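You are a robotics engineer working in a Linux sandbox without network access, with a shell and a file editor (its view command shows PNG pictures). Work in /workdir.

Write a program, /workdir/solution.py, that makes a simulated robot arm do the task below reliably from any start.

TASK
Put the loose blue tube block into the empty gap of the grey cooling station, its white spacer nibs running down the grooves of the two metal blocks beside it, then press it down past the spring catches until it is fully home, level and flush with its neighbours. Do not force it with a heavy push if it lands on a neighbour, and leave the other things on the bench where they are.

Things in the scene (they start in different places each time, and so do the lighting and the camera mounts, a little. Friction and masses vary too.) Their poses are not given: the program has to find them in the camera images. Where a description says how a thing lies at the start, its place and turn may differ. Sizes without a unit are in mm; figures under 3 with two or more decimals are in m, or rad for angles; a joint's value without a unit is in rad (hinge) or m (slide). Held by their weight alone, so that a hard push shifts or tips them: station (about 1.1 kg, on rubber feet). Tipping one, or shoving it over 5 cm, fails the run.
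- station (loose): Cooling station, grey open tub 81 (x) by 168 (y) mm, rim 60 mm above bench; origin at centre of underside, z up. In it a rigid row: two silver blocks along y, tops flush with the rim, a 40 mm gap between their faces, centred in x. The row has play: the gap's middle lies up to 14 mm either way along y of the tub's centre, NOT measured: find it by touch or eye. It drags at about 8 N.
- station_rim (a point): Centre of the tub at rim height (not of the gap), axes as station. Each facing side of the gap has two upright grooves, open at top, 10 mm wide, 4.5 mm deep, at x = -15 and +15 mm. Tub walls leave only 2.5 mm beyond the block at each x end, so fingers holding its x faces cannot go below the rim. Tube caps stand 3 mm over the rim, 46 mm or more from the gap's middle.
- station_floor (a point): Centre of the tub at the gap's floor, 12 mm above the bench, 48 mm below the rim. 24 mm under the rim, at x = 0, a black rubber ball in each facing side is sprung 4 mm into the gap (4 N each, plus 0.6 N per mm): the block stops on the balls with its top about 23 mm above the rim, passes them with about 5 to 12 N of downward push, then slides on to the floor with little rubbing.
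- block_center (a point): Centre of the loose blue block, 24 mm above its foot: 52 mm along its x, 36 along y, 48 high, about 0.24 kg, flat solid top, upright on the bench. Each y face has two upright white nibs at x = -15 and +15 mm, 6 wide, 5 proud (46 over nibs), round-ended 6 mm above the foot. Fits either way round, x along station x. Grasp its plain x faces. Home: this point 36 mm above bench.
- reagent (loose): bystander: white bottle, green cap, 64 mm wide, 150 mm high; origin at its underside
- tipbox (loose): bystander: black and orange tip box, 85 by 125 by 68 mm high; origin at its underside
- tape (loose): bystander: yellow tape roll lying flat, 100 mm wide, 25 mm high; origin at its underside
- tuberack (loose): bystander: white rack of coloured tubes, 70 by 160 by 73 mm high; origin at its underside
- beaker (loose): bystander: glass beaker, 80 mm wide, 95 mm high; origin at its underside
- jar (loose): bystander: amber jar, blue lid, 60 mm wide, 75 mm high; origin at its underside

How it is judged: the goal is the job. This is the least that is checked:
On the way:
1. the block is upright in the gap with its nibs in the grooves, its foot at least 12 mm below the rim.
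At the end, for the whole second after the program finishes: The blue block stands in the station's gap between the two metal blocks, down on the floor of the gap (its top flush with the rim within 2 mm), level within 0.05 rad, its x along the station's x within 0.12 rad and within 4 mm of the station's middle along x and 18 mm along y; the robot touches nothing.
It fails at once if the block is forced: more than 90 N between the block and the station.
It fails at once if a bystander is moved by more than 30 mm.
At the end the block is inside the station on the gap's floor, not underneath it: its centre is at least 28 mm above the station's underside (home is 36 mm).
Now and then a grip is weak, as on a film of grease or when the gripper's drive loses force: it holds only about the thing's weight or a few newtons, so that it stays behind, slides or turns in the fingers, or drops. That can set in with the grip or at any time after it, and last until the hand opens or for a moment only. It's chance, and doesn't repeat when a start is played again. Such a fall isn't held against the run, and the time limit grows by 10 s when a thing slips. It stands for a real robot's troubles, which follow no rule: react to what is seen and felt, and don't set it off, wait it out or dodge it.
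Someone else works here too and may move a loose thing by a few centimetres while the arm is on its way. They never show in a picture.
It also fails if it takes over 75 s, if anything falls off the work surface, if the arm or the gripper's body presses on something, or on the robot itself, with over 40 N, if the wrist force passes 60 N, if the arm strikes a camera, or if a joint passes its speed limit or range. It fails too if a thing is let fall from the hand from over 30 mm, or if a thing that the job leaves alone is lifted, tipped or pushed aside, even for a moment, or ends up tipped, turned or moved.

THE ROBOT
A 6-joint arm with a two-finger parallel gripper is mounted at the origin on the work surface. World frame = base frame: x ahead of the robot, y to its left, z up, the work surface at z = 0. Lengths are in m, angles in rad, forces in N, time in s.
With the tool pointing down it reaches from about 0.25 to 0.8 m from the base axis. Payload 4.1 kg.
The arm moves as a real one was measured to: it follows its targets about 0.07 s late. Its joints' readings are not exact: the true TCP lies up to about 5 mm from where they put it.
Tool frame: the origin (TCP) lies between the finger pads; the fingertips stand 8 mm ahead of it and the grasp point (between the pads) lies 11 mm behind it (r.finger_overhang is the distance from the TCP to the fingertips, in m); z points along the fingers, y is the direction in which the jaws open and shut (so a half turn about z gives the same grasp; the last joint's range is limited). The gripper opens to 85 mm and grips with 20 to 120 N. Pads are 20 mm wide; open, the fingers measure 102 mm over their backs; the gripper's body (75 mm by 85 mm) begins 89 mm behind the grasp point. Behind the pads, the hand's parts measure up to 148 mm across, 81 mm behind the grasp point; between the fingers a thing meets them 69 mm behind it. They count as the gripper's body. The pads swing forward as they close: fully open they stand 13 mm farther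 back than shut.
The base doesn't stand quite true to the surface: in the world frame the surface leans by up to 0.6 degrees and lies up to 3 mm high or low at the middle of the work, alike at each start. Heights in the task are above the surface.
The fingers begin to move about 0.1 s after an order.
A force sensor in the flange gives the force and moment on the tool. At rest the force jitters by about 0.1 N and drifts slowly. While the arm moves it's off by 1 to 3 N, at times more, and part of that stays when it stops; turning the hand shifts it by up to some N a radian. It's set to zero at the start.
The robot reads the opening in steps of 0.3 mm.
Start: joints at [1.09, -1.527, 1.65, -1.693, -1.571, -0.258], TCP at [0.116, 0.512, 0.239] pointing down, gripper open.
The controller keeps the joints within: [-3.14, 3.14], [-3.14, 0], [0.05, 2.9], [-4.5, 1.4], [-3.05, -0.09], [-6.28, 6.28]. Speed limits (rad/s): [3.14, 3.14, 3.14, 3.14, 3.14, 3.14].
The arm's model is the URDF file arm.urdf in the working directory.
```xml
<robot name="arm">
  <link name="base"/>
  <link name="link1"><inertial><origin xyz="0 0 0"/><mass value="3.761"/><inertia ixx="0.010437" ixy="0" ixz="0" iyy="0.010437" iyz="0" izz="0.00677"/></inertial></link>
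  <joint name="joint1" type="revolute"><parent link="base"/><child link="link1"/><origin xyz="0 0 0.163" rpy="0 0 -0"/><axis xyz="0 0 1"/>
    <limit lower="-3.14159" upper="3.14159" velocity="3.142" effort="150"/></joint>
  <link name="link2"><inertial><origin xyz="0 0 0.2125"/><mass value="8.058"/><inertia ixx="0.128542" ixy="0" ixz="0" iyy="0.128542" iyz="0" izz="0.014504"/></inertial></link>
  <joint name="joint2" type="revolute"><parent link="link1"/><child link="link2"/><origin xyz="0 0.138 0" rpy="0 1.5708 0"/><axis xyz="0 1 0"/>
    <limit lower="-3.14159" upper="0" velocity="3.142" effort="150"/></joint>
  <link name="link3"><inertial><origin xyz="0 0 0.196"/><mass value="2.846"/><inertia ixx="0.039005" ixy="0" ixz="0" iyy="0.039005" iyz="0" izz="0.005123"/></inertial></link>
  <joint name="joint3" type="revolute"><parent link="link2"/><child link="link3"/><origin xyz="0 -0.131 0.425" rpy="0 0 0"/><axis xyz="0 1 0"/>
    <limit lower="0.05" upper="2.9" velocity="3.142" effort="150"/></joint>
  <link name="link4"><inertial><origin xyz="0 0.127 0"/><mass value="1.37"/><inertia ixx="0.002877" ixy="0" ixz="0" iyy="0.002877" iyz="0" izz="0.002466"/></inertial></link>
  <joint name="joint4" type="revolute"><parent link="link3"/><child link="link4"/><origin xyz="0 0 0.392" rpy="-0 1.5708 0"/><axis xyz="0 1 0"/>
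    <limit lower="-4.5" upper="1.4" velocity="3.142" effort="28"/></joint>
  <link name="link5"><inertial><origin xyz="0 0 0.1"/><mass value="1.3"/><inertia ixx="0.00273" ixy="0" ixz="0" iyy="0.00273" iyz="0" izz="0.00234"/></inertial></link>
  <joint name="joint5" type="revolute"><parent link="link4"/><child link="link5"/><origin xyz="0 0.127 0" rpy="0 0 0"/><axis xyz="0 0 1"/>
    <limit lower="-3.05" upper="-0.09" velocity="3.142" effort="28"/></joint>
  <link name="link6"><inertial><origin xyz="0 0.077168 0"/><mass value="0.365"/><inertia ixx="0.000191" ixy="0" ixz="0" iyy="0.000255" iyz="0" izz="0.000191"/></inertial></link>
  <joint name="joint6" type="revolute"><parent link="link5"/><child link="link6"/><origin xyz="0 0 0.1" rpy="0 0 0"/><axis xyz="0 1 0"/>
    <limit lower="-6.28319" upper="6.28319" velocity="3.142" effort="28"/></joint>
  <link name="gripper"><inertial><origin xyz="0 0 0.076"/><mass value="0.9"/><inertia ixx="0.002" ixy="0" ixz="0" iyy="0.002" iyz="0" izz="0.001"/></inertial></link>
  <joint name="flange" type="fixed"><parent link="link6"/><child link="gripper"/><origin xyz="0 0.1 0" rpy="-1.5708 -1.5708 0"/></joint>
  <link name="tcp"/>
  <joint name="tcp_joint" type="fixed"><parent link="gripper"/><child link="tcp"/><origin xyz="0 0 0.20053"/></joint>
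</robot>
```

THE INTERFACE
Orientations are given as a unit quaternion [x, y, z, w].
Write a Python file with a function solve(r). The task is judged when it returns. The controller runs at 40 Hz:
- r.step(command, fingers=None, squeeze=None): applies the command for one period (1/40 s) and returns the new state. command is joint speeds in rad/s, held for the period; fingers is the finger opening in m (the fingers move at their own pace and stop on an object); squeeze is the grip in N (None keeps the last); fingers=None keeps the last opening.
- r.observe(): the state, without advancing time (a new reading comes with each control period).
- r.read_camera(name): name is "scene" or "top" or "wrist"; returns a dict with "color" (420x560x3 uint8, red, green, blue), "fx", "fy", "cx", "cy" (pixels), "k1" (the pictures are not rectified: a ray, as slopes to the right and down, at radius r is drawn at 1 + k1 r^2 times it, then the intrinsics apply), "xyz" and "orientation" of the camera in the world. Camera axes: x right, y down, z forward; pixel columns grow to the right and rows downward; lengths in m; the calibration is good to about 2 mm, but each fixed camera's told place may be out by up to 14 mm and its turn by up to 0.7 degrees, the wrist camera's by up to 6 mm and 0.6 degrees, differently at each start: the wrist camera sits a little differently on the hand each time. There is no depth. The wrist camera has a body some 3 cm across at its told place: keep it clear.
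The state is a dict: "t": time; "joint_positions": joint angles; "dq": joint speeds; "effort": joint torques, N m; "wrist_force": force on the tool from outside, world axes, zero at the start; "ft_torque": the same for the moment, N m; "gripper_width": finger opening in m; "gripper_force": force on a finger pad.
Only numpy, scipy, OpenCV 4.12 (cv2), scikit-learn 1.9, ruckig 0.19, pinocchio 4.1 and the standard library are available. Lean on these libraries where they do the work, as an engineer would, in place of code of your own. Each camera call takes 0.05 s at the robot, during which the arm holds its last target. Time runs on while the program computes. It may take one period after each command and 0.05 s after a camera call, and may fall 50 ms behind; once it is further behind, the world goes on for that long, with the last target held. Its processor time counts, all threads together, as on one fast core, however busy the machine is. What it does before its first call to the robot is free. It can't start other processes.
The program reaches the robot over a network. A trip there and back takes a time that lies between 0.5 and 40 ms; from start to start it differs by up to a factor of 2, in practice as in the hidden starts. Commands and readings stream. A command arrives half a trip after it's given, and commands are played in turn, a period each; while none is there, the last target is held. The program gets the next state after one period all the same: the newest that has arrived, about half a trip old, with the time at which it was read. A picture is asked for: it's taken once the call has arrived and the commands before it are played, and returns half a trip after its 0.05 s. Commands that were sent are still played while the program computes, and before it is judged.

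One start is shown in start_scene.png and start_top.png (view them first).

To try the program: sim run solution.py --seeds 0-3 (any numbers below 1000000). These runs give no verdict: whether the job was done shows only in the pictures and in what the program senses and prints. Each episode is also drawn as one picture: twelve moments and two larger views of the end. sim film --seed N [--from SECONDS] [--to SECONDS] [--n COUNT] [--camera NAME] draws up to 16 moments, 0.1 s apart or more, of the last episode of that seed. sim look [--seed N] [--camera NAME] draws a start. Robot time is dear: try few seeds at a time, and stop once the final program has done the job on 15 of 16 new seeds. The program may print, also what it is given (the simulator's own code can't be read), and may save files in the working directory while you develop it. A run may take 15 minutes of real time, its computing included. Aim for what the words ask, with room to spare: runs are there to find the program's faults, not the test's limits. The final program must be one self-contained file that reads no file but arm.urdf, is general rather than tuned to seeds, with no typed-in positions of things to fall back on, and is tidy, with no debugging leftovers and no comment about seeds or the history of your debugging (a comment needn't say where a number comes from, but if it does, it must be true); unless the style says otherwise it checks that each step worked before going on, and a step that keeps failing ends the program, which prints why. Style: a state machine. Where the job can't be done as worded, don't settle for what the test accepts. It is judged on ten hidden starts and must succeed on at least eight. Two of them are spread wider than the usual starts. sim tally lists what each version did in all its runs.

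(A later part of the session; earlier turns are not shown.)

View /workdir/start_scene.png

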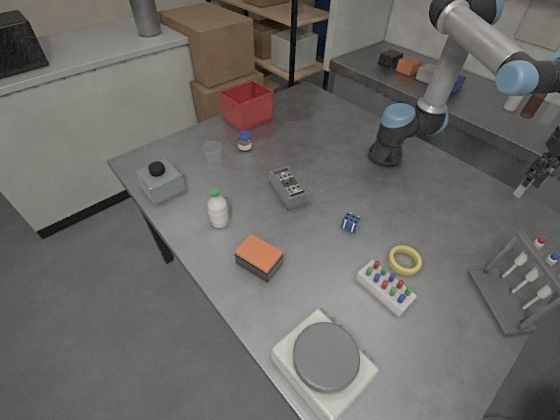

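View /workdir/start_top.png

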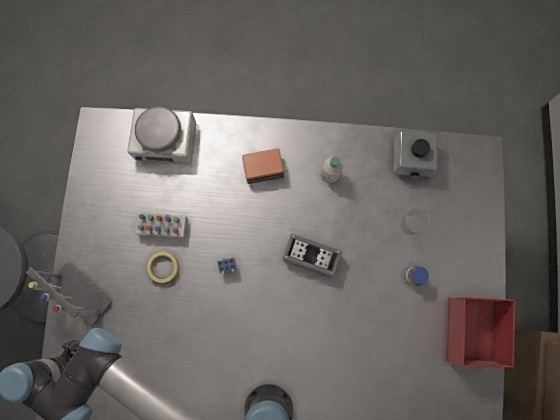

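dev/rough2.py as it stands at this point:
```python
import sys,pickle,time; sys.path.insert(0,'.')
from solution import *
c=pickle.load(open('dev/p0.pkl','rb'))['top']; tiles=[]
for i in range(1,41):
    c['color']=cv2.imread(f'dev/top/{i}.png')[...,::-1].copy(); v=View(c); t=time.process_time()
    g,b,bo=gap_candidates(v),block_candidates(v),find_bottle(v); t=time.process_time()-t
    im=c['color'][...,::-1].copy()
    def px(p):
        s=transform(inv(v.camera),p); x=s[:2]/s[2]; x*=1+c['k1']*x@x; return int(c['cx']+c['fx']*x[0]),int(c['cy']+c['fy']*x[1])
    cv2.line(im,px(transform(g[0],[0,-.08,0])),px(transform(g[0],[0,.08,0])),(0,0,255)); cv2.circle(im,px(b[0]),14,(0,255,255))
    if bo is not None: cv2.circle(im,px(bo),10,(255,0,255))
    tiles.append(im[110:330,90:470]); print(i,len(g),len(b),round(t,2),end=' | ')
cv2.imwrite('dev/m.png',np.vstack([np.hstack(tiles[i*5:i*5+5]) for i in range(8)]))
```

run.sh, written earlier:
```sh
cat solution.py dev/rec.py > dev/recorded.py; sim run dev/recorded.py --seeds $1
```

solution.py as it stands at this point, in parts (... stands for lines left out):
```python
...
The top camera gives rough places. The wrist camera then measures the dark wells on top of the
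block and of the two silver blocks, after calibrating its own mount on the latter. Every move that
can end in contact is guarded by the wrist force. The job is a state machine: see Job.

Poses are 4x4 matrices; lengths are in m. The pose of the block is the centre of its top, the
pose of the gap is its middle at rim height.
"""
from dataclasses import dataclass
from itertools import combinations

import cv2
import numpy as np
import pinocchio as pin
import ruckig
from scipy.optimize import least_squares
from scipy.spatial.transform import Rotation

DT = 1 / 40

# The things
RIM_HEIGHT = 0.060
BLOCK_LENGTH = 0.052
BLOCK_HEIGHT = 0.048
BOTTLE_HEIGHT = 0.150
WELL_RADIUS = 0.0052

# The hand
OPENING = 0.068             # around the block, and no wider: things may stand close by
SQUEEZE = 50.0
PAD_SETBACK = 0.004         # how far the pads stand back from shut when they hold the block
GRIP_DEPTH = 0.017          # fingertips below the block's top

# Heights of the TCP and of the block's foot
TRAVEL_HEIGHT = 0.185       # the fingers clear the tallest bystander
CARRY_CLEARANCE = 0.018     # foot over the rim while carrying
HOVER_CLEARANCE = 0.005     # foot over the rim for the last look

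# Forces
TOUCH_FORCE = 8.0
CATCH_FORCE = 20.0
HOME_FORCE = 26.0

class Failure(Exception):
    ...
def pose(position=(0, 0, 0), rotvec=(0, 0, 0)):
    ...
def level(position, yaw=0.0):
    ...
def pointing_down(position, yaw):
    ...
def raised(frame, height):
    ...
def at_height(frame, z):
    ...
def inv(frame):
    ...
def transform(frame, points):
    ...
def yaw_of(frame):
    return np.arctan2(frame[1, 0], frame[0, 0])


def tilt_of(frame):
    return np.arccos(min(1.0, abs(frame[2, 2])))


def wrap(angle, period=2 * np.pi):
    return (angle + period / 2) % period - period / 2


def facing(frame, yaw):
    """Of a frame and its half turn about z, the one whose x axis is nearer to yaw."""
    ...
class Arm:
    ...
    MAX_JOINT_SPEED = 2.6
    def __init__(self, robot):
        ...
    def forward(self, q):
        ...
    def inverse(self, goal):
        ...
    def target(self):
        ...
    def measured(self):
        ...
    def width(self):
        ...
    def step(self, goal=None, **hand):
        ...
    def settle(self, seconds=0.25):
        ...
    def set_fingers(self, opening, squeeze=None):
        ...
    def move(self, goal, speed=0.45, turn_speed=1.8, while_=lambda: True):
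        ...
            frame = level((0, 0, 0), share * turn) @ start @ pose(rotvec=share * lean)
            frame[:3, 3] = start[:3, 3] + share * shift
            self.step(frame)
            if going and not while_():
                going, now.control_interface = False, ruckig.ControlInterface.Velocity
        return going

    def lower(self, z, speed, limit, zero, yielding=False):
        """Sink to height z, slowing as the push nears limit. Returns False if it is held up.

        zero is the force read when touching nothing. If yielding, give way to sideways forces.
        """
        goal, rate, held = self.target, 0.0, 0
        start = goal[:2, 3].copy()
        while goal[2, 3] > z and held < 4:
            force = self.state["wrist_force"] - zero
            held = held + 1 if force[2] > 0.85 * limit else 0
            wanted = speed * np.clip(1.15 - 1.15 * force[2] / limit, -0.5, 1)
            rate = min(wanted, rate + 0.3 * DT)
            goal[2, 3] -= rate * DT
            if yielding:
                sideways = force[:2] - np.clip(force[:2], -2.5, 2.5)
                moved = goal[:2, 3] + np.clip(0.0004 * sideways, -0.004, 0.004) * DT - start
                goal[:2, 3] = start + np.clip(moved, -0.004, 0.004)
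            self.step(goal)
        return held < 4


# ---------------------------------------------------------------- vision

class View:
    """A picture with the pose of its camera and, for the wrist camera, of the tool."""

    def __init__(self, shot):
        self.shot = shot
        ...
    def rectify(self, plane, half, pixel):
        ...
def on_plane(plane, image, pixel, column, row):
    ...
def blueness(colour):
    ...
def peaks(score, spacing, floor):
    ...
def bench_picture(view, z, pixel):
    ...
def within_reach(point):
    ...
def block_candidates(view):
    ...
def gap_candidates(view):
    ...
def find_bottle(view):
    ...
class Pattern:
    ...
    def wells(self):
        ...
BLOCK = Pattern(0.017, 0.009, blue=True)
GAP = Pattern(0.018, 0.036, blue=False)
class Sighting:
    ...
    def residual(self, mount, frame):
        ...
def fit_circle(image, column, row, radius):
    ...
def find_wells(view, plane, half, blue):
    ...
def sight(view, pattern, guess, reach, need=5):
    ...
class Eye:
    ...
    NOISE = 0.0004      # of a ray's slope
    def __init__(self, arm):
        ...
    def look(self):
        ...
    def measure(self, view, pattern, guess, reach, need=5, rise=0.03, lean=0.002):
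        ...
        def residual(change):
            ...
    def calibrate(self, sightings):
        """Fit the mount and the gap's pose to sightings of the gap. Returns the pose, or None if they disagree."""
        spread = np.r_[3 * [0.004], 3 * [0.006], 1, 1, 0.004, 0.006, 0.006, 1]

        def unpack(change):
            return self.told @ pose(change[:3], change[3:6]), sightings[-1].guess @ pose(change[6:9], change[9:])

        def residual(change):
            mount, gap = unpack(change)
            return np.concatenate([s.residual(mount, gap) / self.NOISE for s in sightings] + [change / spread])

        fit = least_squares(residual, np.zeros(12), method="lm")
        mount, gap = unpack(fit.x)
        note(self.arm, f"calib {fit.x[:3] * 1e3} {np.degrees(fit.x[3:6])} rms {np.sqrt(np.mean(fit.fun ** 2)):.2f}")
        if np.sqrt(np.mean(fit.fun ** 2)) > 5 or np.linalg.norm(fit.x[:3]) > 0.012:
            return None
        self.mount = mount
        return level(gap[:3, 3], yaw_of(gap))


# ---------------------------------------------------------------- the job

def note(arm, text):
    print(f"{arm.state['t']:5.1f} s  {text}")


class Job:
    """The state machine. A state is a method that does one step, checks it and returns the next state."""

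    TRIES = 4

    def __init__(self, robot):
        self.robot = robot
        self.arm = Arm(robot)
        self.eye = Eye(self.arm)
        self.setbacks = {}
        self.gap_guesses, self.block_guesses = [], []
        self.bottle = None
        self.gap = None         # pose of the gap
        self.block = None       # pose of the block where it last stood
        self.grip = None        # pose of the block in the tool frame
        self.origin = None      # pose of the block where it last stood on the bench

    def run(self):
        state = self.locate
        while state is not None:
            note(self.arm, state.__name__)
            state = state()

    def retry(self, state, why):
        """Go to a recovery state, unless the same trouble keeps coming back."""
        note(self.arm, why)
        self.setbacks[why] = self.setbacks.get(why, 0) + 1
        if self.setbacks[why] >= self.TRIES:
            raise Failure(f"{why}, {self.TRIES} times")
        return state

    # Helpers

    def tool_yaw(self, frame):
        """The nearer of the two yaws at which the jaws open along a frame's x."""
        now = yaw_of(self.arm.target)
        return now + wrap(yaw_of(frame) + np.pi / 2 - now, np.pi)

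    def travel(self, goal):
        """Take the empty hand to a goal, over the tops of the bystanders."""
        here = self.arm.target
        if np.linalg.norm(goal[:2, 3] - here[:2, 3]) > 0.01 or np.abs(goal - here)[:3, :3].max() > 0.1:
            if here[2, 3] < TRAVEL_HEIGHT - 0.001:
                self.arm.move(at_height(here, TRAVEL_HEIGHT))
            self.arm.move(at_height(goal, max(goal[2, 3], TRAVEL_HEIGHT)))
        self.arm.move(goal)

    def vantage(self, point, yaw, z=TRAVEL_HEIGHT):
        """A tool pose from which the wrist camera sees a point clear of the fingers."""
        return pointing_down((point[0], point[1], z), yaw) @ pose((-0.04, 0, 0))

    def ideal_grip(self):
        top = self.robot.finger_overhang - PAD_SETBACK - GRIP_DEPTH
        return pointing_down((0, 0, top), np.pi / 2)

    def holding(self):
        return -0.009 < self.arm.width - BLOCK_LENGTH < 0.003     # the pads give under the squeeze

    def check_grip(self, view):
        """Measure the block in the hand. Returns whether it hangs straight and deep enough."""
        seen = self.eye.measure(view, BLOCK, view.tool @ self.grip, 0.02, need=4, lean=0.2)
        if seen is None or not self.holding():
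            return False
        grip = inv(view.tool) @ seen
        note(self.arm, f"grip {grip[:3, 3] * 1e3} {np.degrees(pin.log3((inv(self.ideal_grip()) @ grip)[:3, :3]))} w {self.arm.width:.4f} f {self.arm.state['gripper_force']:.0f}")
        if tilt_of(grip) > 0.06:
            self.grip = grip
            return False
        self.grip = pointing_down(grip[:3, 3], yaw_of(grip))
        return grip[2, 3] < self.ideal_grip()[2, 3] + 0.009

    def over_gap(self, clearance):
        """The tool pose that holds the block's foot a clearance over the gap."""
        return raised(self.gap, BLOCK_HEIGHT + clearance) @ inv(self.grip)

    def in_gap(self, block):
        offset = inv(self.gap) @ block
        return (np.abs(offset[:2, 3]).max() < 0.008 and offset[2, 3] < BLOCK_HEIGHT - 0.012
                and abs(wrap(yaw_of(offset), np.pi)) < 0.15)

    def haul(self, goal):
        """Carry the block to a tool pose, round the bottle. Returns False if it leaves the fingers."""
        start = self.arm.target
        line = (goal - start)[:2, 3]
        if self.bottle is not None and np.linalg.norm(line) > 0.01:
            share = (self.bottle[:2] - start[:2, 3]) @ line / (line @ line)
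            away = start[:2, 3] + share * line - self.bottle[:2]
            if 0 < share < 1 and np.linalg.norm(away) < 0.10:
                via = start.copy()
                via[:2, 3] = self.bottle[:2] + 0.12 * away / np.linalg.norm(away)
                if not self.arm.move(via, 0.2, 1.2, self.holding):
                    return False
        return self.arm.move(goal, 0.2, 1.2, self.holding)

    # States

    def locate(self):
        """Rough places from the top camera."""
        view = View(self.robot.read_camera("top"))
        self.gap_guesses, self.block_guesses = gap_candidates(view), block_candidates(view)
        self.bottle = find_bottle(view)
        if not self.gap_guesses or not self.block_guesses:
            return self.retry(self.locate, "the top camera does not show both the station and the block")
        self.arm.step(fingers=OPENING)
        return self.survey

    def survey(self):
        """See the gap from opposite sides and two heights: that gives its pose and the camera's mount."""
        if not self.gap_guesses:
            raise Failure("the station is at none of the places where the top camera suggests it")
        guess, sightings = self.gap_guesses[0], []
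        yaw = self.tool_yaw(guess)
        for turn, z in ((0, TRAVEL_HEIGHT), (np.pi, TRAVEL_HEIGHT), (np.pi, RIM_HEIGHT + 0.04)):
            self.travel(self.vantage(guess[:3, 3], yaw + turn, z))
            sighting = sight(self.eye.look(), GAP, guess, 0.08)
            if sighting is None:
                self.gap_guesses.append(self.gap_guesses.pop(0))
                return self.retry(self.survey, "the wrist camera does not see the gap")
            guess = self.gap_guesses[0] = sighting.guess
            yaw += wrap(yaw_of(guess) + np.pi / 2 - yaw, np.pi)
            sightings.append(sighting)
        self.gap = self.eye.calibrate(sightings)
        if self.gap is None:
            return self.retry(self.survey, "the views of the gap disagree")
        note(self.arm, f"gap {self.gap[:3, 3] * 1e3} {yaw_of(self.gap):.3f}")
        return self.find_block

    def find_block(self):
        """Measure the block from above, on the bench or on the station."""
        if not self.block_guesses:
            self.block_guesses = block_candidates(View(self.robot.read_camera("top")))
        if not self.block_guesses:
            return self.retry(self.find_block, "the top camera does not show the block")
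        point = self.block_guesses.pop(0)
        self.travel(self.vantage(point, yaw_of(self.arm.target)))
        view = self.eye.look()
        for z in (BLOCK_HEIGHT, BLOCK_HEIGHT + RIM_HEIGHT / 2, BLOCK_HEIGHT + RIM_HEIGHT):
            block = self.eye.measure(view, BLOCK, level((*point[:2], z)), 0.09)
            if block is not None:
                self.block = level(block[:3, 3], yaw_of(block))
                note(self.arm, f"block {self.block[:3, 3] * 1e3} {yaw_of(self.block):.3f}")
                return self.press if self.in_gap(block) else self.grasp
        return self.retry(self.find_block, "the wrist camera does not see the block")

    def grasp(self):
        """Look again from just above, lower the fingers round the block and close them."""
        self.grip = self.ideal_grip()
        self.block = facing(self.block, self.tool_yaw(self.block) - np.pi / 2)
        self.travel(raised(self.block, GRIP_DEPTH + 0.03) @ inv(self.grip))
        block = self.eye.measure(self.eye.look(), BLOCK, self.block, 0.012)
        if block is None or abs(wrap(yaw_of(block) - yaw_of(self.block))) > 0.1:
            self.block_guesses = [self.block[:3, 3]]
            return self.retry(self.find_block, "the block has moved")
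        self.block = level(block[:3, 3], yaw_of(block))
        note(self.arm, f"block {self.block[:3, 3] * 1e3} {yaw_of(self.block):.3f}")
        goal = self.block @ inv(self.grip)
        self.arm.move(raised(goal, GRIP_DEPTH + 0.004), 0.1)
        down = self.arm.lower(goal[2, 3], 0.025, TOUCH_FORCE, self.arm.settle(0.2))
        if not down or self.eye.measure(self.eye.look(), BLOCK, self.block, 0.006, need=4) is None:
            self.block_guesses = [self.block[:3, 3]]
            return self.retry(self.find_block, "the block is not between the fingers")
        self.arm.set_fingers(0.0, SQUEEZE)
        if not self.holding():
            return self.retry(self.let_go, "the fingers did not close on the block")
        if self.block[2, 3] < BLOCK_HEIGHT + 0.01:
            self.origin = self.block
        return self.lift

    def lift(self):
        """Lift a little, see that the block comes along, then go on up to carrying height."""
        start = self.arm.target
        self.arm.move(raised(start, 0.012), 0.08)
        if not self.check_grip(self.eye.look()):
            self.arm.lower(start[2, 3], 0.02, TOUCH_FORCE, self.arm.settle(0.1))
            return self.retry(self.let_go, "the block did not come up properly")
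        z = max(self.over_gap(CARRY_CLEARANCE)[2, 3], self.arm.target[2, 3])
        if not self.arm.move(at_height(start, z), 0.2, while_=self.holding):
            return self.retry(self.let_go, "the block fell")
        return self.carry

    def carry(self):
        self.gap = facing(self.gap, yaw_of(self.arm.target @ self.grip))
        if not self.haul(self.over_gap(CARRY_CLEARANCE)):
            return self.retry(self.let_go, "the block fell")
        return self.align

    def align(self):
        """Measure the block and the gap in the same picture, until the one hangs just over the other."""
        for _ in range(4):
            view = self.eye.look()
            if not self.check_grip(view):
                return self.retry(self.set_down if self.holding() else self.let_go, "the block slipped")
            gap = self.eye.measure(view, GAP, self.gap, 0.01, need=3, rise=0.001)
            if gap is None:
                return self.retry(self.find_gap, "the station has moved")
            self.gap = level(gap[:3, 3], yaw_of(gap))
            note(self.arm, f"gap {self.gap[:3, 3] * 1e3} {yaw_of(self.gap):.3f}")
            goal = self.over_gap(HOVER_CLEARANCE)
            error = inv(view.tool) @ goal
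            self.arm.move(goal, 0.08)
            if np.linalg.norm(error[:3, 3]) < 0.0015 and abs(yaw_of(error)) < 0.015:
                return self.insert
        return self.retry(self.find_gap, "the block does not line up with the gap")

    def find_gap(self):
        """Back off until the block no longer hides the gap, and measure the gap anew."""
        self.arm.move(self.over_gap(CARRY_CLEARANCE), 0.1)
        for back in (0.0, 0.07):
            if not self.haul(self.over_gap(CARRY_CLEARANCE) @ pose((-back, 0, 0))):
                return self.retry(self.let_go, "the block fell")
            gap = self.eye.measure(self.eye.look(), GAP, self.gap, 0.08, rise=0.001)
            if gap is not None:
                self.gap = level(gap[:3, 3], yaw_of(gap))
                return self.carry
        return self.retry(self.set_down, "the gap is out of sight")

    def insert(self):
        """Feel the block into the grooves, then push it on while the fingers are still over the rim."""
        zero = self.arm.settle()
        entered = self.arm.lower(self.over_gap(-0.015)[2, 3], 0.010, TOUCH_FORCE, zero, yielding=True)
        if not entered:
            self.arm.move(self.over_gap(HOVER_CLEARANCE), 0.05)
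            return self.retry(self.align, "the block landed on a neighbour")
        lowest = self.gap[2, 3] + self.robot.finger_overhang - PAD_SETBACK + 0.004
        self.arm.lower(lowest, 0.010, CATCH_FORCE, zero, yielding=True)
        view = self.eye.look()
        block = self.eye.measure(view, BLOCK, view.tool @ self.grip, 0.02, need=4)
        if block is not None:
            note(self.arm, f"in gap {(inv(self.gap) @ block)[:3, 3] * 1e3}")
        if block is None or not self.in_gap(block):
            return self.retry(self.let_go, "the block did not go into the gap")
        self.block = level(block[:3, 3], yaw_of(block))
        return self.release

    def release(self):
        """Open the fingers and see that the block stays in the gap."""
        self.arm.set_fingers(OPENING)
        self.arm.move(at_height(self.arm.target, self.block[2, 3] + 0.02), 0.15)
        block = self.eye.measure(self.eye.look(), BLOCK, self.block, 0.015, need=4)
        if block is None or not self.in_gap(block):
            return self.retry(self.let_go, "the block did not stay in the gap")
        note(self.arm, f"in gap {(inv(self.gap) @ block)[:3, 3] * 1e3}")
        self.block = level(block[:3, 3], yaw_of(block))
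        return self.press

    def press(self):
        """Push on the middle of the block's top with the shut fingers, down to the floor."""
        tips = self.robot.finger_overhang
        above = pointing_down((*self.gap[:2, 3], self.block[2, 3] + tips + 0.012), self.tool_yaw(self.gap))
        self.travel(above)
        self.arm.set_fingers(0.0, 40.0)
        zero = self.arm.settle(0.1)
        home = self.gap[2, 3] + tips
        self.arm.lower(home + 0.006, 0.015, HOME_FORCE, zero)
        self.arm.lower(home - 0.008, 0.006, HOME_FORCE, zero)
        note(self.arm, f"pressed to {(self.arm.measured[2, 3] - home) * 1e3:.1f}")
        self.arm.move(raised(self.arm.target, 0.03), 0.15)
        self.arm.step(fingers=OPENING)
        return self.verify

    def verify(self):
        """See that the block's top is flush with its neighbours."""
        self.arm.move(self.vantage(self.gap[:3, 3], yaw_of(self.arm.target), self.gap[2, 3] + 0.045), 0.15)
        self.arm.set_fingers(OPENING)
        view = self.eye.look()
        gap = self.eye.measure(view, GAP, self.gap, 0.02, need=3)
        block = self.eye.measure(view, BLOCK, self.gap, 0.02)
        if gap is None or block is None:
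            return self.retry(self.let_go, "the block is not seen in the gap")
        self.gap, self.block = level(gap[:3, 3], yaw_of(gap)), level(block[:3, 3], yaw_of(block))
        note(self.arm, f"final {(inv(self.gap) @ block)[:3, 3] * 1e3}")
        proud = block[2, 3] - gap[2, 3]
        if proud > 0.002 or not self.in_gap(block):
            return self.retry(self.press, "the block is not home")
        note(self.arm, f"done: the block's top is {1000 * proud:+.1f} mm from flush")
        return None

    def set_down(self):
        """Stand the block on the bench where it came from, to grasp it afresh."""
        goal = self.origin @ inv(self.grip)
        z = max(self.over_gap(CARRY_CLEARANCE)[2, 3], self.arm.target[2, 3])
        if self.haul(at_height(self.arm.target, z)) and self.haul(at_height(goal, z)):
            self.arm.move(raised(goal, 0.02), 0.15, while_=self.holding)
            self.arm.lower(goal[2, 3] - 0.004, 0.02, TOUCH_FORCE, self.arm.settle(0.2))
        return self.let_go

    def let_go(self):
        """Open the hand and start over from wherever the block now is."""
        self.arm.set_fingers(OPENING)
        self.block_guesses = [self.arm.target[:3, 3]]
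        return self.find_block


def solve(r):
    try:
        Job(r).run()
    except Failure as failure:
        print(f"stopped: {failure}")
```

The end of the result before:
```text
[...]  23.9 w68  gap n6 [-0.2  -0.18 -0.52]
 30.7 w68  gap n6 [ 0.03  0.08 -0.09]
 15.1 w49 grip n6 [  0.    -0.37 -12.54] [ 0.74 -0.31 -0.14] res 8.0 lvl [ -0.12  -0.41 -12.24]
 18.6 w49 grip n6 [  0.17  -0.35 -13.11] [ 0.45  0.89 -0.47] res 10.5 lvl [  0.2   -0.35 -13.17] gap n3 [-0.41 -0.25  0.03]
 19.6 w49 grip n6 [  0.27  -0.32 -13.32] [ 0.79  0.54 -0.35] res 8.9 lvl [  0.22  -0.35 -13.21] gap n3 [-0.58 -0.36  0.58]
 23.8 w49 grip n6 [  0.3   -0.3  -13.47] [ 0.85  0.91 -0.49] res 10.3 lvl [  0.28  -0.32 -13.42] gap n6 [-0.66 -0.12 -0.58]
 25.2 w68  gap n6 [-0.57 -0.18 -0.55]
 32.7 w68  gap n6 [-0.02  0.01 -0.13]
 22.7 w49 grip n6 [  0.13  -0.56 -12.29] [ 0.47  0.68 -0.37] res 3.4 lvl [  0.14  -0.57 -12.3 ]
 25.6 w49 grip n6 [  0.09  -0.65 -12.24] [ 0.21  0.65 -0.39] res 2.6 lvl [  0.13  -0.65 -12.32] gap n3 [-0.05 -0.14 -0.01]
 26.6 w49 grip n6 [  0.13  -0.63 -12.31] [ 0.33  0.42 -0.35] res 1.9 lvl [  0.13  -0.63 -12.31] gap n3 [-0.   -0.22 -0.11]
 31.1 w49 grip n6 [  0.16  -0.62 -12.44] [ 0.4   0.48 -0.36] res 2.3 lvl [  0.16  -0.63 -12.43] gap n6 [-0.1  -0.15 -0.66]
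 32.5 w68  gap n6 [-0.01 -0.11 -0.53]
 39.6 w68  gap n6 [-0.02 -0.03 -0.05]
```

```bash
cd /workdir; python3 - <<'E'
s=open('solution.py').read()
def rep(a,b):
    global s
    assert s.count(a)==1,a
    s=s.replace(a,b)
rep("OPENING = 0.068 ","OPENING = 0.064 ")
rep("SQUEEZE = 50.0","SQUEEZE = 60.0")
rep("BLOCK_HEIGHT = 0.048\n","BLOCK_WIDTH = 0.036\nBLOCK_HEIGHT = 0.048\n")
rep("BOTTLE_HEIGHT = 0.150\n","BOTTLE_HEIGHT = 0.150\nBOTTLE_RADIUS = 0.032\n")
rep("GRIP_DEPTH = 0.017          # fingertips below the block's top\n","""GRIP_DEPTH = 0.017          # fingertips below the block's top
HAND_HALF_SIZE = np.array([0.020, 0.074])   # of the finger links, along the tool's x and y
""")
rep("HOVER_CLEARANCE = 0.005     # foot over the rim for the last look","HOVER_CLEARANCE = 0.005     # foot over the rim where the guarded descent begins")
rep("def wrap(angle",'''def levelled(frame):
    return level(frame[:3, 3], yaw_of(frame))


def wrap(angle''')
a=s.index("    def lower("); b=s.index("# ---------------------------------------------------------------- vision")
s=s[:a]+'''    def push(self, goal, speed, limit, zero, yielding=False):
        """Creep straight to a goal's position, slowing as the resistance nears limit. Returns False if held up.

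        zero is the force read when touching nothing. If yielding, give way to sideways forces.
        """
        frame = self.target
        start = frame[:3, 3].copy()
        length = np.linalg.norm(goal[:3, 3] - start)
        direction = (goal[:3, 3] - start) / max(length, 1e-9)
        gone, rate, held, aside = 0.0, 0.0, 0, np.zeros(3)
        while gone < length and held < 4:
            force = self.state["wrist_force"] - zero
            resistance = -force @ direction
            held = held + 1 if resistance > 0.85 * limit else 0
            rate = min(speed * np.clip(1.15 * (1 - resistance / limit), -0.5, 1), rate + 0.3 * DT)
            gone = min(gone + rate * DT, length)
            if yielding:
                sideways = force + resistance * direction
                drift = np.clip(0.0004 * (sideways - np.clip(sideways, -2.5, 2.5)), -0.004, 0.004)
                aside = np.clip(aside + drift * DT, -0.004, 0.004)
            frame[:3, 3] = start + gone * direction + aside
            self.step(frame)
        return held < 4


'''+s[b:]
rep('''        note(self.arm, f"calib {fit.x[:3] * 1e3} {np.degrees(fit.x[3:6])} rms {np.sqrt(np.mean(fit.fun ** 2)):.2f}")\n''','')
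rep("> 5 or np.linalg.norm(fit.x[:3])","> 3 or np.linalg.norm(fit.x[:3])")
rep("        return level(gap[:3, 3], yaw_of(gap))\n\n\n# ---","        return levelled(gap)\n\n\n# ---")
a=s.index("def note(")
s=s[:a]+'''class Job:
    """The state machine. A state is a method that does one step, checks it and returns the next state.

    The usual way:  locate, survey, find_block, grasp, lift, carry, align, insert, release, press, verify.
    When needed:    make_room, find_gap, set_down, let_go, relocate_block.
    """

    TRIES = 4

    def __init__(self, robot):
        self.robot = robot
        self.arm = Arm(robot)
        self.eye = Eye(self.arm)
        self.parking = self.arm.target
        self.setbacks = Counter()
        self.gap_guesses, self.block_guesses = [], []
        self.bottle = None      # place of the bottle's cap
        self.gap = None         # pose of the gap
        self.block = None       # pose of the block where it last stood
        self.origin = None      # pose of the block where it last stood on the bench
        self.grip = None        # pose of the block in the tool frame

    def run(self):
        state = self.locate
        while state is not None:
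            self.report(state.__name__)
            state = state()

    def report(self, text):
        print(f"{self.arm.state['t']:5.1f} s  {text}")

    def retry(self, state, why):
        """Go to a recovery state, unless the same trouble keeps coming back."""
        self.report(why)
        self.setbacks[why] += 1
        if self.setbacks[why] >= self.TRIES:
            raise Failure(f"{why}, {self.TRIES} times")
        return state

    # Poses

    def tool_yaw(self, frame):
        """The nearer of the two yaws at which the jaws open along a frame's x."""
        now = yaw_of(self.arm.target)
        return now + wrap(yaw_of(frame) + np.pi / 2 - now, np.pi)

    @staticmethod
    def vantage(point, yaw, z=TRAVEL_HEIGHT):
        """A tool pose from which the wrist camera sees a point clear of the fingers."""
        return pointing_down((point[0], point[1], z), yaw) @ pose((-0.045, 0, 0))

    def planned_grip(self):
        """The block in the tool frame when it is held by its x faces."""
        return pointing_down((0, 0, self.robot.finger_overhang - PAD_SETBACK - GRIP_DEPTH), np.pi / 2)

    def over_gap(self, clearance):
        """The tool pose that holds the block's foot a clearance over the gap."""
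        return raised(self.gap, BLOCK_HEIGHT + clearance) @ inv(self.grip)

    # Checks

    def holding(self, span=BLOCK_LENGTH):
        return -0.009 < self.arm.width - span < 0.003     # the pads give under the squeeze

    def holding_firmly(self):
        return self.holding() and self.arm.state["gripper_force"] > SQUEEZE / 2

    def measure_grip(self, view):
        """Measure the block in the hand. Returns whether it is there and hangs straight."""
        seen = self.eye.measure(view, BLOCK, view.tool @ self.grip, 0.02, need=4, lean=0.2)
        if seen is None or not self.holding():
            return False
        grip = inv(view.tool) @ seen
        straight = tilt_of(grip) < 0.06
        self.grip = pointing_down(grip[:3, 3], yaw_of(grip)) if straight else grip
        return straight

    def in_gap(self, block):
        offset = inv(self.gap) @ block
        return (np.abs(offset[:2, 3]).max() < 0.008 and offset[2, 3] < BLOCK_HEIGHT - 0.012
                and abs(wrap(yaw_of(offset), np.pi)) < 0.15)

    def bottle_clearance(self, tool):
        """Room between the bottle and the finger links at a tool pose, seen from above."""
        if self.bottle is None:
            return np.inf
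        offset = np.abs(transform(inv(levelled(tool)), self.bottle)[:2])
        return np.linalg.norm(np.maximum(offset - HAND_HALF_SIZE, 0)) - BOTTLE_RADIUS

    # Moves

    def travel(self, goal):
        """Take the empty hand to a goal, over the tops of the bystanders."""
        here = self.arm.target
        if np.linalg.norm(goal[:2, 3] - here[:2, 3]) > 0.01 or np.abs(goal - here)[:3, :3].max() > 0.1:
            if here[2, 3] < TRAVEL_HEIGHT - 0.001:
                self.arm.move(at_height(here, TRAVEL_HEIGHT))
            self.arm.move(at_height(goal, max(goal[2, 3], TRAVEL_HEIGHT)))
        self.arm.move(goal)

    def haul(self, goal):
        """Carry the block to a tool pose, round the bottle. Returns False if it leaves the fingers."""
        start = self.arm.target
        line = (goal - start)[:2, 3]
        if self.bottle is not None and np.linalg.norm(line) > 0.01:
            share = (self.bottle[:2] - start[:2, 3]) @ line / (line @ line)
            away = start[:2, 3] + share * line - self.bottle[:2]
            if 0 < share < 1 and np.linalg.norm(away) < 0.10:
                via = start.copy()
                via[:2, 3] = self.bottle[:2] + 0.12 * away / np.linalg.norm(away)
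                if not self.arm.move(via, 0.2, 1.2, self.holding):
                    return False
        return self.arm.move(goal, 0.2, 1.2, self.holding)

    def close_on_block(self, span):
        """Take the block as self.grip says, across a span. Returns None, or else the state to go to."""
        self.block = facing(self.block, yaw_of(self.arm.target @ self.grip))
        self.travel(self.block @ pose((0, 0, GRIP_DEPTH + 0.03)) @ inv(self.grip))
        expected = self.block
        block = self.eye.measure(self.eye.look(), BLOCK, expected, 0.04, lean=0.2)
        if block is None:
            return self.retry(self.let_go, "the block is no longer under the hand")
        self.block = levelled(block) if tilt_of(block) < 0.08 else block
        change = inv(expected) @ self.block
        if np.linalg.norm(change[:2, 3]) > 0.012 or np.linalg.norm(pin.log3(change[:3, :3])) > 0.12:
            return self.retry(self.grasp, "the block does not stand as expected")
        self.arm.move(self.block @ pose((0, 0, GRIP_DEPTH + 0.005)) @ inv(self.grip), 0.1)
        down = self.arm.push(self.block @ inv(self.grip), 0.025, TOUCH_FORCE, self.arm.settle(0.2))
        if not down or self.eye.measure(self.eye.look(), BLOCK, self.block, 0.006, need=4) is None:
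            return self.retry(self.let_go, "the block is not between the fingers")
        self.arm.set_fingers(0.0, SQUEEZE)
        if not self.holding(span):
            return self.retry(self.let_go, "the fingers did not close on the block")
        return None

    def put_down(self, goal):
        """Lower the block until it stands; goal is the tool pose at which it should."""
        if self.arm.target[2, 3] > goal[2, 3] + 0.025:
            self.arm.move(raised(goal, 0.02), 0.15)
        self.arm.push(goal, 0.02, TOUCH_FORCE, self.arm.settle(0.15))

    # States

    def locate(self):
        """Rough places from the top camera."""
        view = View(self.robot.read_camera("top"))
        self.gap_guesses, self.block_guesses = gap_candidates(view), block_candidates(view)
        self.bottle = find_bottle(view)
        if not self.gap_guesses or not self.block_guesses:
            return self.retry(self.locate, "the top camera does not show both the station and the block")
        self.arm.step(fingers=OPENING)
        return self.survey

    def survey(self):
        """See the gap from three sides and two heights: that gives its pose and the wrist camera's mount."""
        guess, sightings = self.gap_guesses[0], []
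        yaw = self.tool_yaw(guess)
        quarter = np.copysign(np.pi / 2, self.arm.q[5])     # the way that unwinds the last joint
        for quarters, z in ((0, TRAVEL_HEIGHT), (1, TRAVEL_HEIGHT), (2, TRAVEL_HEIGHT), (2, RIM_HEIGHT + 0.04)):
            self.travel(self.vantage(guess[:3, 3], yaw + quarters * quarter, z))
            sighting = sight(self.eye.look(), GAP, guess, 0.08)
            if sighting is None:
                if not sightings:
                    self.gap_guesses.append(self.gap_guesses.pop(0))
                return self.retry(self.survey, "the wrist camera does not see the gap")
            guess = sighting.guess
            yaw += wrap(yaw_of(guess) + np.pi / 2 - yaw, np.pi)
            sightings.append(sighting)
        self.gap = self.eye.calibrate(sightings)
        if self.gap is None:
            return self.retry(self.survey, "the views of the gap disagree")
        top_camera_error = self.gap_guesses[0][:3, 3] - self.gap[:3, 3]
        if self.bottle is not None:
            self.bottle -= top_camera_error
        return self.find_block

    def find_block(self):
        """Measure the block from above, on the bench or on the station."""
        point = self.block_guesses.pop(0)
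        self.travel(self.vantage(point, yaw_of(self.arm.target)))
        view = self.eye.look()
        gap = self.eye.measure(view, GAP, self.gap, 0.05, need=6, rise=0.001)
        if gap is not None:
            self.gap = levelled(gap)
        for z in (BLOCK_HEIGHT, BLOCK_HEIGHT + RIM_HEIGHT / 2, BLOCK_HEIGHT + RIM_HEIGHT):
            block = self.eye.measure(view, BLOCK, level((*point[:2], z)), 0.10, lean=0.05)
            if block is not None:
                self.block = levelled(block)
                return self.press if self.in_gap(block) else self.grasp
        return self.retry(self.find_block if self.block_guesses else self.relocate_block,
                          "the wrist camera does not see the block's top (has it fallen over?)")

    def grasp(self):
        """Take the block by its x faces."""
        self.grip = self.planned_grip()
        if self.bottle_clearance(self.block @ inv(self.grip)) < 0.005:
            return self.retry(self.make_room, "the bottle stands in the hand's way")
        trouble = self.close_on_block(BLOCK_LENGTH)
        if trouble:
            return trouble
        if self.origin is None or self.block[2, 3] < BLOCK_HEIGHT + 0.01:
            self.origin = levelled(self.block)
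        return self.lift

    def lift(self):
        """Lift a little and then to carrying height, seeing each time that the block comes along."""
        start, planned = self.arm.target, self.grip
        top = max(self.over_gap(CARRY_CLEARANCE)[2, 3], start[2, 3] + 0.02)
        for z, speed in ((start[2, 3] + 0.012, 0.08), (top, 0.2)):
            firm = self.arm.move(at_height(start, z), speed, while_=self.holding_firmly)
            if not firm or not self.measure_grip(self.eye.look()) or self.grip[2, 3] > planned[2, 3] + 0.006:
                if self.holding():
                    self.put_down(start)
                return self.retry(self.let_go, "the block slipped on the way up")
        return self.carry

    def carry(self):
        """Bring the block over the gap."""
        self.gap = facing(self.gap, yaw_of(self.arm.target @ self.grip))
        if not self.haul(self.over_gap(CARRY_CLEARANCE)):
            return self.retry(self.let_go, "the block fell")
        return self.align

    def align(self):
        """Measure the block and the gap in the same picture, until the one hangs just over the other."""
        for _ in range(4):
            view = self.eye.look()
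            if not self.measure_grip(view):
                return self.retry(self.set_down if self.holding() else self.let_go, "the block slipped")
            gap = self.eye.measure(view, GAP, self.gap, 0.01, need=3, rise=0.001)
            if gap is None:
                return self.retry(self.find_gap, "the station has moved")
            self.gap = levelled(gap)
            goal = self.over_gap(HOVER_CLEARANCE)
            error = inv(view.tool) @ goal
            self.arm.move(goal, 0.08)
            if np.linalg.norm(error[:2, 3]) < 0.0015 and abs(yaw_of(error)) < 0.015:
                return self.insert
        return self.retry(self.find_gap, "the block does not line up with the gap")

    def insert(self):
        """Feel the block into the grooves, then push it on while the fingers are still over the rim."""
        zero = self.arm.settle(0.2)
        if not self.arm.push(self.over_gap(-0.015), 0.010, TOUCH_FORCE, zero, yielding=True):
            self.arm.move(self.over_gap(HOVER_CLEARANCE), 0.05)
            return self.retry(self.align, "the block landed on a neighbour")
        lowest = self.gap[2, 3] + self.robot.finger_overhang - PAD_SETBACK + 0.004
        self.arm.push(at_height(self.arm.target, lowest), 0.010, CATCH_FORCE, zero, yielding=True)
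        view = self.eye.look()
        block = self.eye.measure(view, BLOCK, view.tool @ self.grip, 0.02, need=4)
        if block is None or not self.in_gap(block):
            return self.retry(self.let_go, "the block did not go into the gap")
        self.block = levelled(block)
        return self.release

    def release(self):
        """Open the fingers and see that the block stays in the gap."""
        self.arm.set_fingers(OPENING)
        self.arm.move(at_height(self.arm.target, self.block[2, 3] + 0.023), 0.15)
        block = self.eye.measure(self.eye.look(), BLOCK, self.block, 0.015, need=4)
        if block is None or not self.in_gap(block):
            return self.retry(self.let_go, "the block did not stay in the gap")
        self.block = levelled(block)
        return self.press

    def press(self):
        """Push on the block's top with the shut fingers, past the catches and down to the floor."""
        tips = self.robot.finger_overhang
        home = pointing_down(self.gap[:3, 3] + (0, 0, tips), self.tool_yaw(self.gap))
        self.travel(at_height(home, self.block[2, 3] + tips + 0.015))
        self.arm.set_fingers(0.0, 40.0)
        zero = self.arm.settle(0.1)
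        if self.arm.push(raised(home, 0.006), 0.015, HOME_FORCE, zero):
            self.arm.push(raised(home, -0.008), 0.006, HOME_FORCE, zero)
        self.arm.move(raised(self.arm.target, 0.03), 0.15)
        return self.verify

    def verify(self):
        """Stand clear and see that the block's top is level and flush with its neighbours."""
        self.arm.step(fingers=OPENING)
        self.arm.move(self.vantage(self.gap[:3, 3], yaw_of(self.arm.target), self.gap[2, 3] + 0.05), 0.15)
        view = self.eye.look()
        gap = self.eye.measure(view, GAP, self.gap, 0.02, need=3)
        block = self.eye.measure(view, BLOCK, self.gap, 0.02, lean=0.03)
        if gap is None or block is None:
            return self.retry(self.let_go, "the block is not seen in the gap")
        self.gap, self.block = levelled(gap), levelled(block)
        proud = block[2, 3] - gap[2, 3]
        if proud > 0.002 or tilt_of(block) > 0.05 or not self.in_gap(block):
            return self.retry(self.press if self.in_gap(block) else self.let_go, "the block is not home")
        self.report(f"done: the block's top is {1000 * proud:+.1f} mm from flush")
        return None

    def make_room(self):
        """Shift the block away from the bottle, held between its nibs, so that its x faces can be reached."""
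        self.grip = self.planned_grip() @ level((0, 0, 0), np.pi / 2)
        trouble = self.close_on_block(BLOCK_WIDTH)
        if trouble:
            return trouble
        away = self.block[:2, 3] - self.bottle[:2]
        distance = np.linalg.norm(away)
        shift = away / distance * (HAND_HALF_SIZE[1] + BOTTLE_RADIUS + 0.015 - distance)
        goal = pose((*shift, 0)) @ self.arm.target
        self.arm.move(raised(self.arm.target, 0.005), 0.08)
        self.arm.move(raised(goal, 0.005), 0.08)
        self.put_down(goal)
        return self.let_go

    def find_gap(self):
        """Back off until the block no longer hides the gap, and measure the gap anew."""
        self.arm.move(self.over_gap(CARRY_CLEARANCE), 0.1)
        for back in (0.0, 0.06, 0.11):
            if not self.haul(self.over_gap(CARRY_CLEARANCE) @ pose((-back, 0, 0))):
                return self.retry(self.let_go, "the block fell")
            gap = self.eye.measure(self.eye.look(), GAP, self.gap, 0.08, rise=0.001)
            if gap is not None:
                self.gap = levelled(gap)
                return self.carry
        return self.retry(self.set_down, "the gap is out of sight")

    def set_down(self):
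        """Stand the block on the bench where it came from, to grasp it afresh."""
        goal = facing(self.origin, yaw_of(self.arm.target @ self.grip)) @ inv(self.grip)
        z = max(self.over_gap(CARRY_CLEARANCE)[2, 3], self.arm.target[2, 3])
        if self.haul(at_height(self.arm.target, z)) and self.haul(at_height(goal, z)):
            self.put_down(raised(goal, -0.003))
        return self.let_go

    def let_go(self):
        """Open the hand and start over from wherever the block now is."""
        self.arm.set_fingers(OPENING)
        self.arm.move(self.arm.target @ pose((0, 0, -0.025)), 0.2)
        self.block_guesses = [self.arm.target[:3, 3]]
        return self.find_block

    def relocate_block(self):
        """Take the arm out of the top camera's way and look for the block anew."""
        self.travel(self.parking)
        self.block_guesses = block_candidates(View(self.robot.read_camera("top")))
        if not self.block_guesses:
            return self.retry(self.relocate_block, "the top camera does not show the block")
        return self.find_block


def solve(r):
    try:
        Job(r).run()
    except Failure as failure:
        print(f"stopped: {failure}")
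'''
rep("from dataclasses","from collections import Counter\nfrom dataclasses")
rep('''        for the''','') if False else None
open('solution.py','w').write(s)
E
cat >> dev/rec.py <<'E'

_m=Eye.measure
def _measure(self,view,pattern,guess,reach,**k):
    f=_m(self,view,pattern,guess,reach,**k)
    if f is not None: print('          ', 'B' if pattern.blue else 'G', f[:3,3]*1e3, f'yaw {yaw_of(f):.3f} tilt {tilt_of(f):.3f}', 'tool',(inv(view.tool)@f)[:3,3]*1e3, f"F{self.arm.state['gripper_force']:.0f} q6 {self.arm.q[5]:.1f}")
    return f
Eye.measure=_measure
_b=Job.bottle_clearance
def _bc(self,tool):
    c=_b(self,tool); print('           bottle',self.bottle,round(c*1e3),'at gap',round(1e3*_b(self,pointing_down(self.gap[:3,3],self.tool_yaw(self.gap))))); return c
Job.bottle_clearance=_bc
E
python3 dev/rough2.py >/dev/null; cp dev/m.png dev/m2.png; sh dev/run.sh 6; sh dev/run.sh 39; sim tally | tail -3
```

View /workdir/dev/m2.png

```text
seed 6: ran (34.16 s)
  peaks (forces smoothed over 0.04 s; joint_speed as a share of its limit): {'wrist_N': 24.35, 'joint_speed': 0.6}
  printed:
      0.0 s  locate
      0.1 s  survey
      7.8 s  find_block
               B [ 668.78 -181.26   46.9 ] yaw -1.378 tilt 0.036 tool [ 40.18  -8.34 138.1 ] F0 q6 1.2
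     10.2 s  grasp
               bottle [ 0.76 -0.14  0.15] 48 at gap 139
               B [ 667.85 -181.42   49.18] yaw 1.760 tilt 0.012 tool [ 0.95  0.02 31.71] F0 q6 2.5
               B [ 667.5  -181.65   49.61] yaw 1.763 tilt 0.001 tool [  0.38  -0.16 -13.44] F0 q6 2.5
     15.1 s  lift
               B [ 667.56 -181.76   59.99] yaw 1.760 tilt 0.014 tool [  0.23  -0.36 -12.05] F62 q6 2.5
               B [ 667.42 -181.73  126.82] yaw 1.763 tilt 0.015 tool [  0.39  -0.3  -12.43] F62 q6 2.5
     17.2 s  carry
     18.9 s  align
               B [614.52  35.19 127.05] yaw 3.075 tilt 0.010 tool [  0.18  -0.3  -12.06] F62 q6 1.5
               G [613.95  34.7   61.88] yaw 3.072 tilt 0.000 tool [ 0.71  0.19 53.11] F62 q6 1.5
     19.8 s  insert
               B [614.39  34.42  83.24] yaw 3.071 tilt 0.002 tool [  0.4   -0.26 -12.63] F63 q6 1.5
     23.8 s  release
               B [613.71  34.61  84.42] yaw 3.072 tilt 0.000 tool [ 0.29 -0.08 21.82] F0 q6 1.5
     25.2 s  press
     31.7 s  verify
               G [614.59  34.98  61.56] yaw 3.074 tilt 0.000 tool [44.69 -0.61 50.31] F0 q6 1.6
               B [614.6   35.05  60.69] yaw 3.068 tilt 0.015 tool [44.62 -0.61 51.19] F0 q6 1.6
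     32.8 s  done: the block's top is -0.9 mm from flush
    dev/runs/21081127.pkl
seed 6 drawn, picture: /workdir/pics/film_9_6.png
1 run
seed 39: ran (34.83 s)
  peaks (forces smoothed over 0.04 s; joint_speed as a share of its limit): {'wrist_N': 24.02, 'joint_speed': 0.6}
  printed:
      0.0 s  locate
      0.1 s  survey
      8.1 s  find_block
               B [510.75 228.97  43.35] yaw 1.280 tilt 0.059 tool [ 32.96  -3.45 141.65] F0 q6 1.9
     10.7 s  grasp
               bottle [ 0.73 -0.16  0.15] 347 at gap 15
               B [510.39 229.07  45.43] yaw -1.868 tilt 0.009 tool [-0.36  0.01 31.91] F0 q6 0.5
               B [510.3  229.24  45.95] yaw -1.869 tilt 0.001 tool [ -0.14  -0.14 -13.53] F0 q6 0.5
     15.7 s  lift
               B [510.49 229.9   57.03] yaw -1.875 tilt 0.024 tool [ -0.02  -0.89 -12.78] F62 q6 0.5
               B [510.57 229.86 125.53] yaw -1.874 tilt 0.019 tool [  0.05  -0.87 -12.97] F62 q6 0.5
     17.8 s  carry
     20.0 s  align
               B [626.51 -91.93 125.61] yaw 3.011 tilt 0.019 tool [  0.08  -1.02 -13.05] F62 q6 1.3
               G [626.34 -92.18  59.87] yaw 3.010 tilt 0.000 tool [ 0.36 -0.93 52.69] F62 q6 1.3
     21.0 s  insert
               B [626.83 -92.28  81.59] yaw 3.010 tilt 0.003 tool [  0.01  -1.03 -12.94] F63 q6 1.3
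     24.9 s  release
               B [626.38 -92.13  82.94] yaw 3.009 tilt 0.001 tool [ 0.02 -1.06 21.65] F0 q6 1.3
     26.3 s  press
     32.4 s  verify
               G [626.45 -91.84  59.66] yaw 3.012 tilt 0.000 tool [44.65 -0.06 50.2 ] F0 q6 1.4
               B [626.77 -91.85  59.32] yaw 3.004 tilt 0.005 tool [44.62 -0.37 50.54] F0 q6 1.4
     33.5 s  done: the block's top is -0.3 mm from flush
    dev/runs/21107571.pkl
seed 39 drawn, picture: /workdir/pics/film_10_39.png
1 run
version 5, dev/recorded.py: 4 runs, on seeds 2-5; peak wrist force 26 N, highest fall 0 mm, largest shift of a thing to be left alone 0 mm
version 6, dev/recorded.py: 2 runs, on seeds 6,39; peak wrist force 24 N, highest fall 0 mm, largest shift of a thing to be left alone 0 mm
The program as it stands hasn't run.
```

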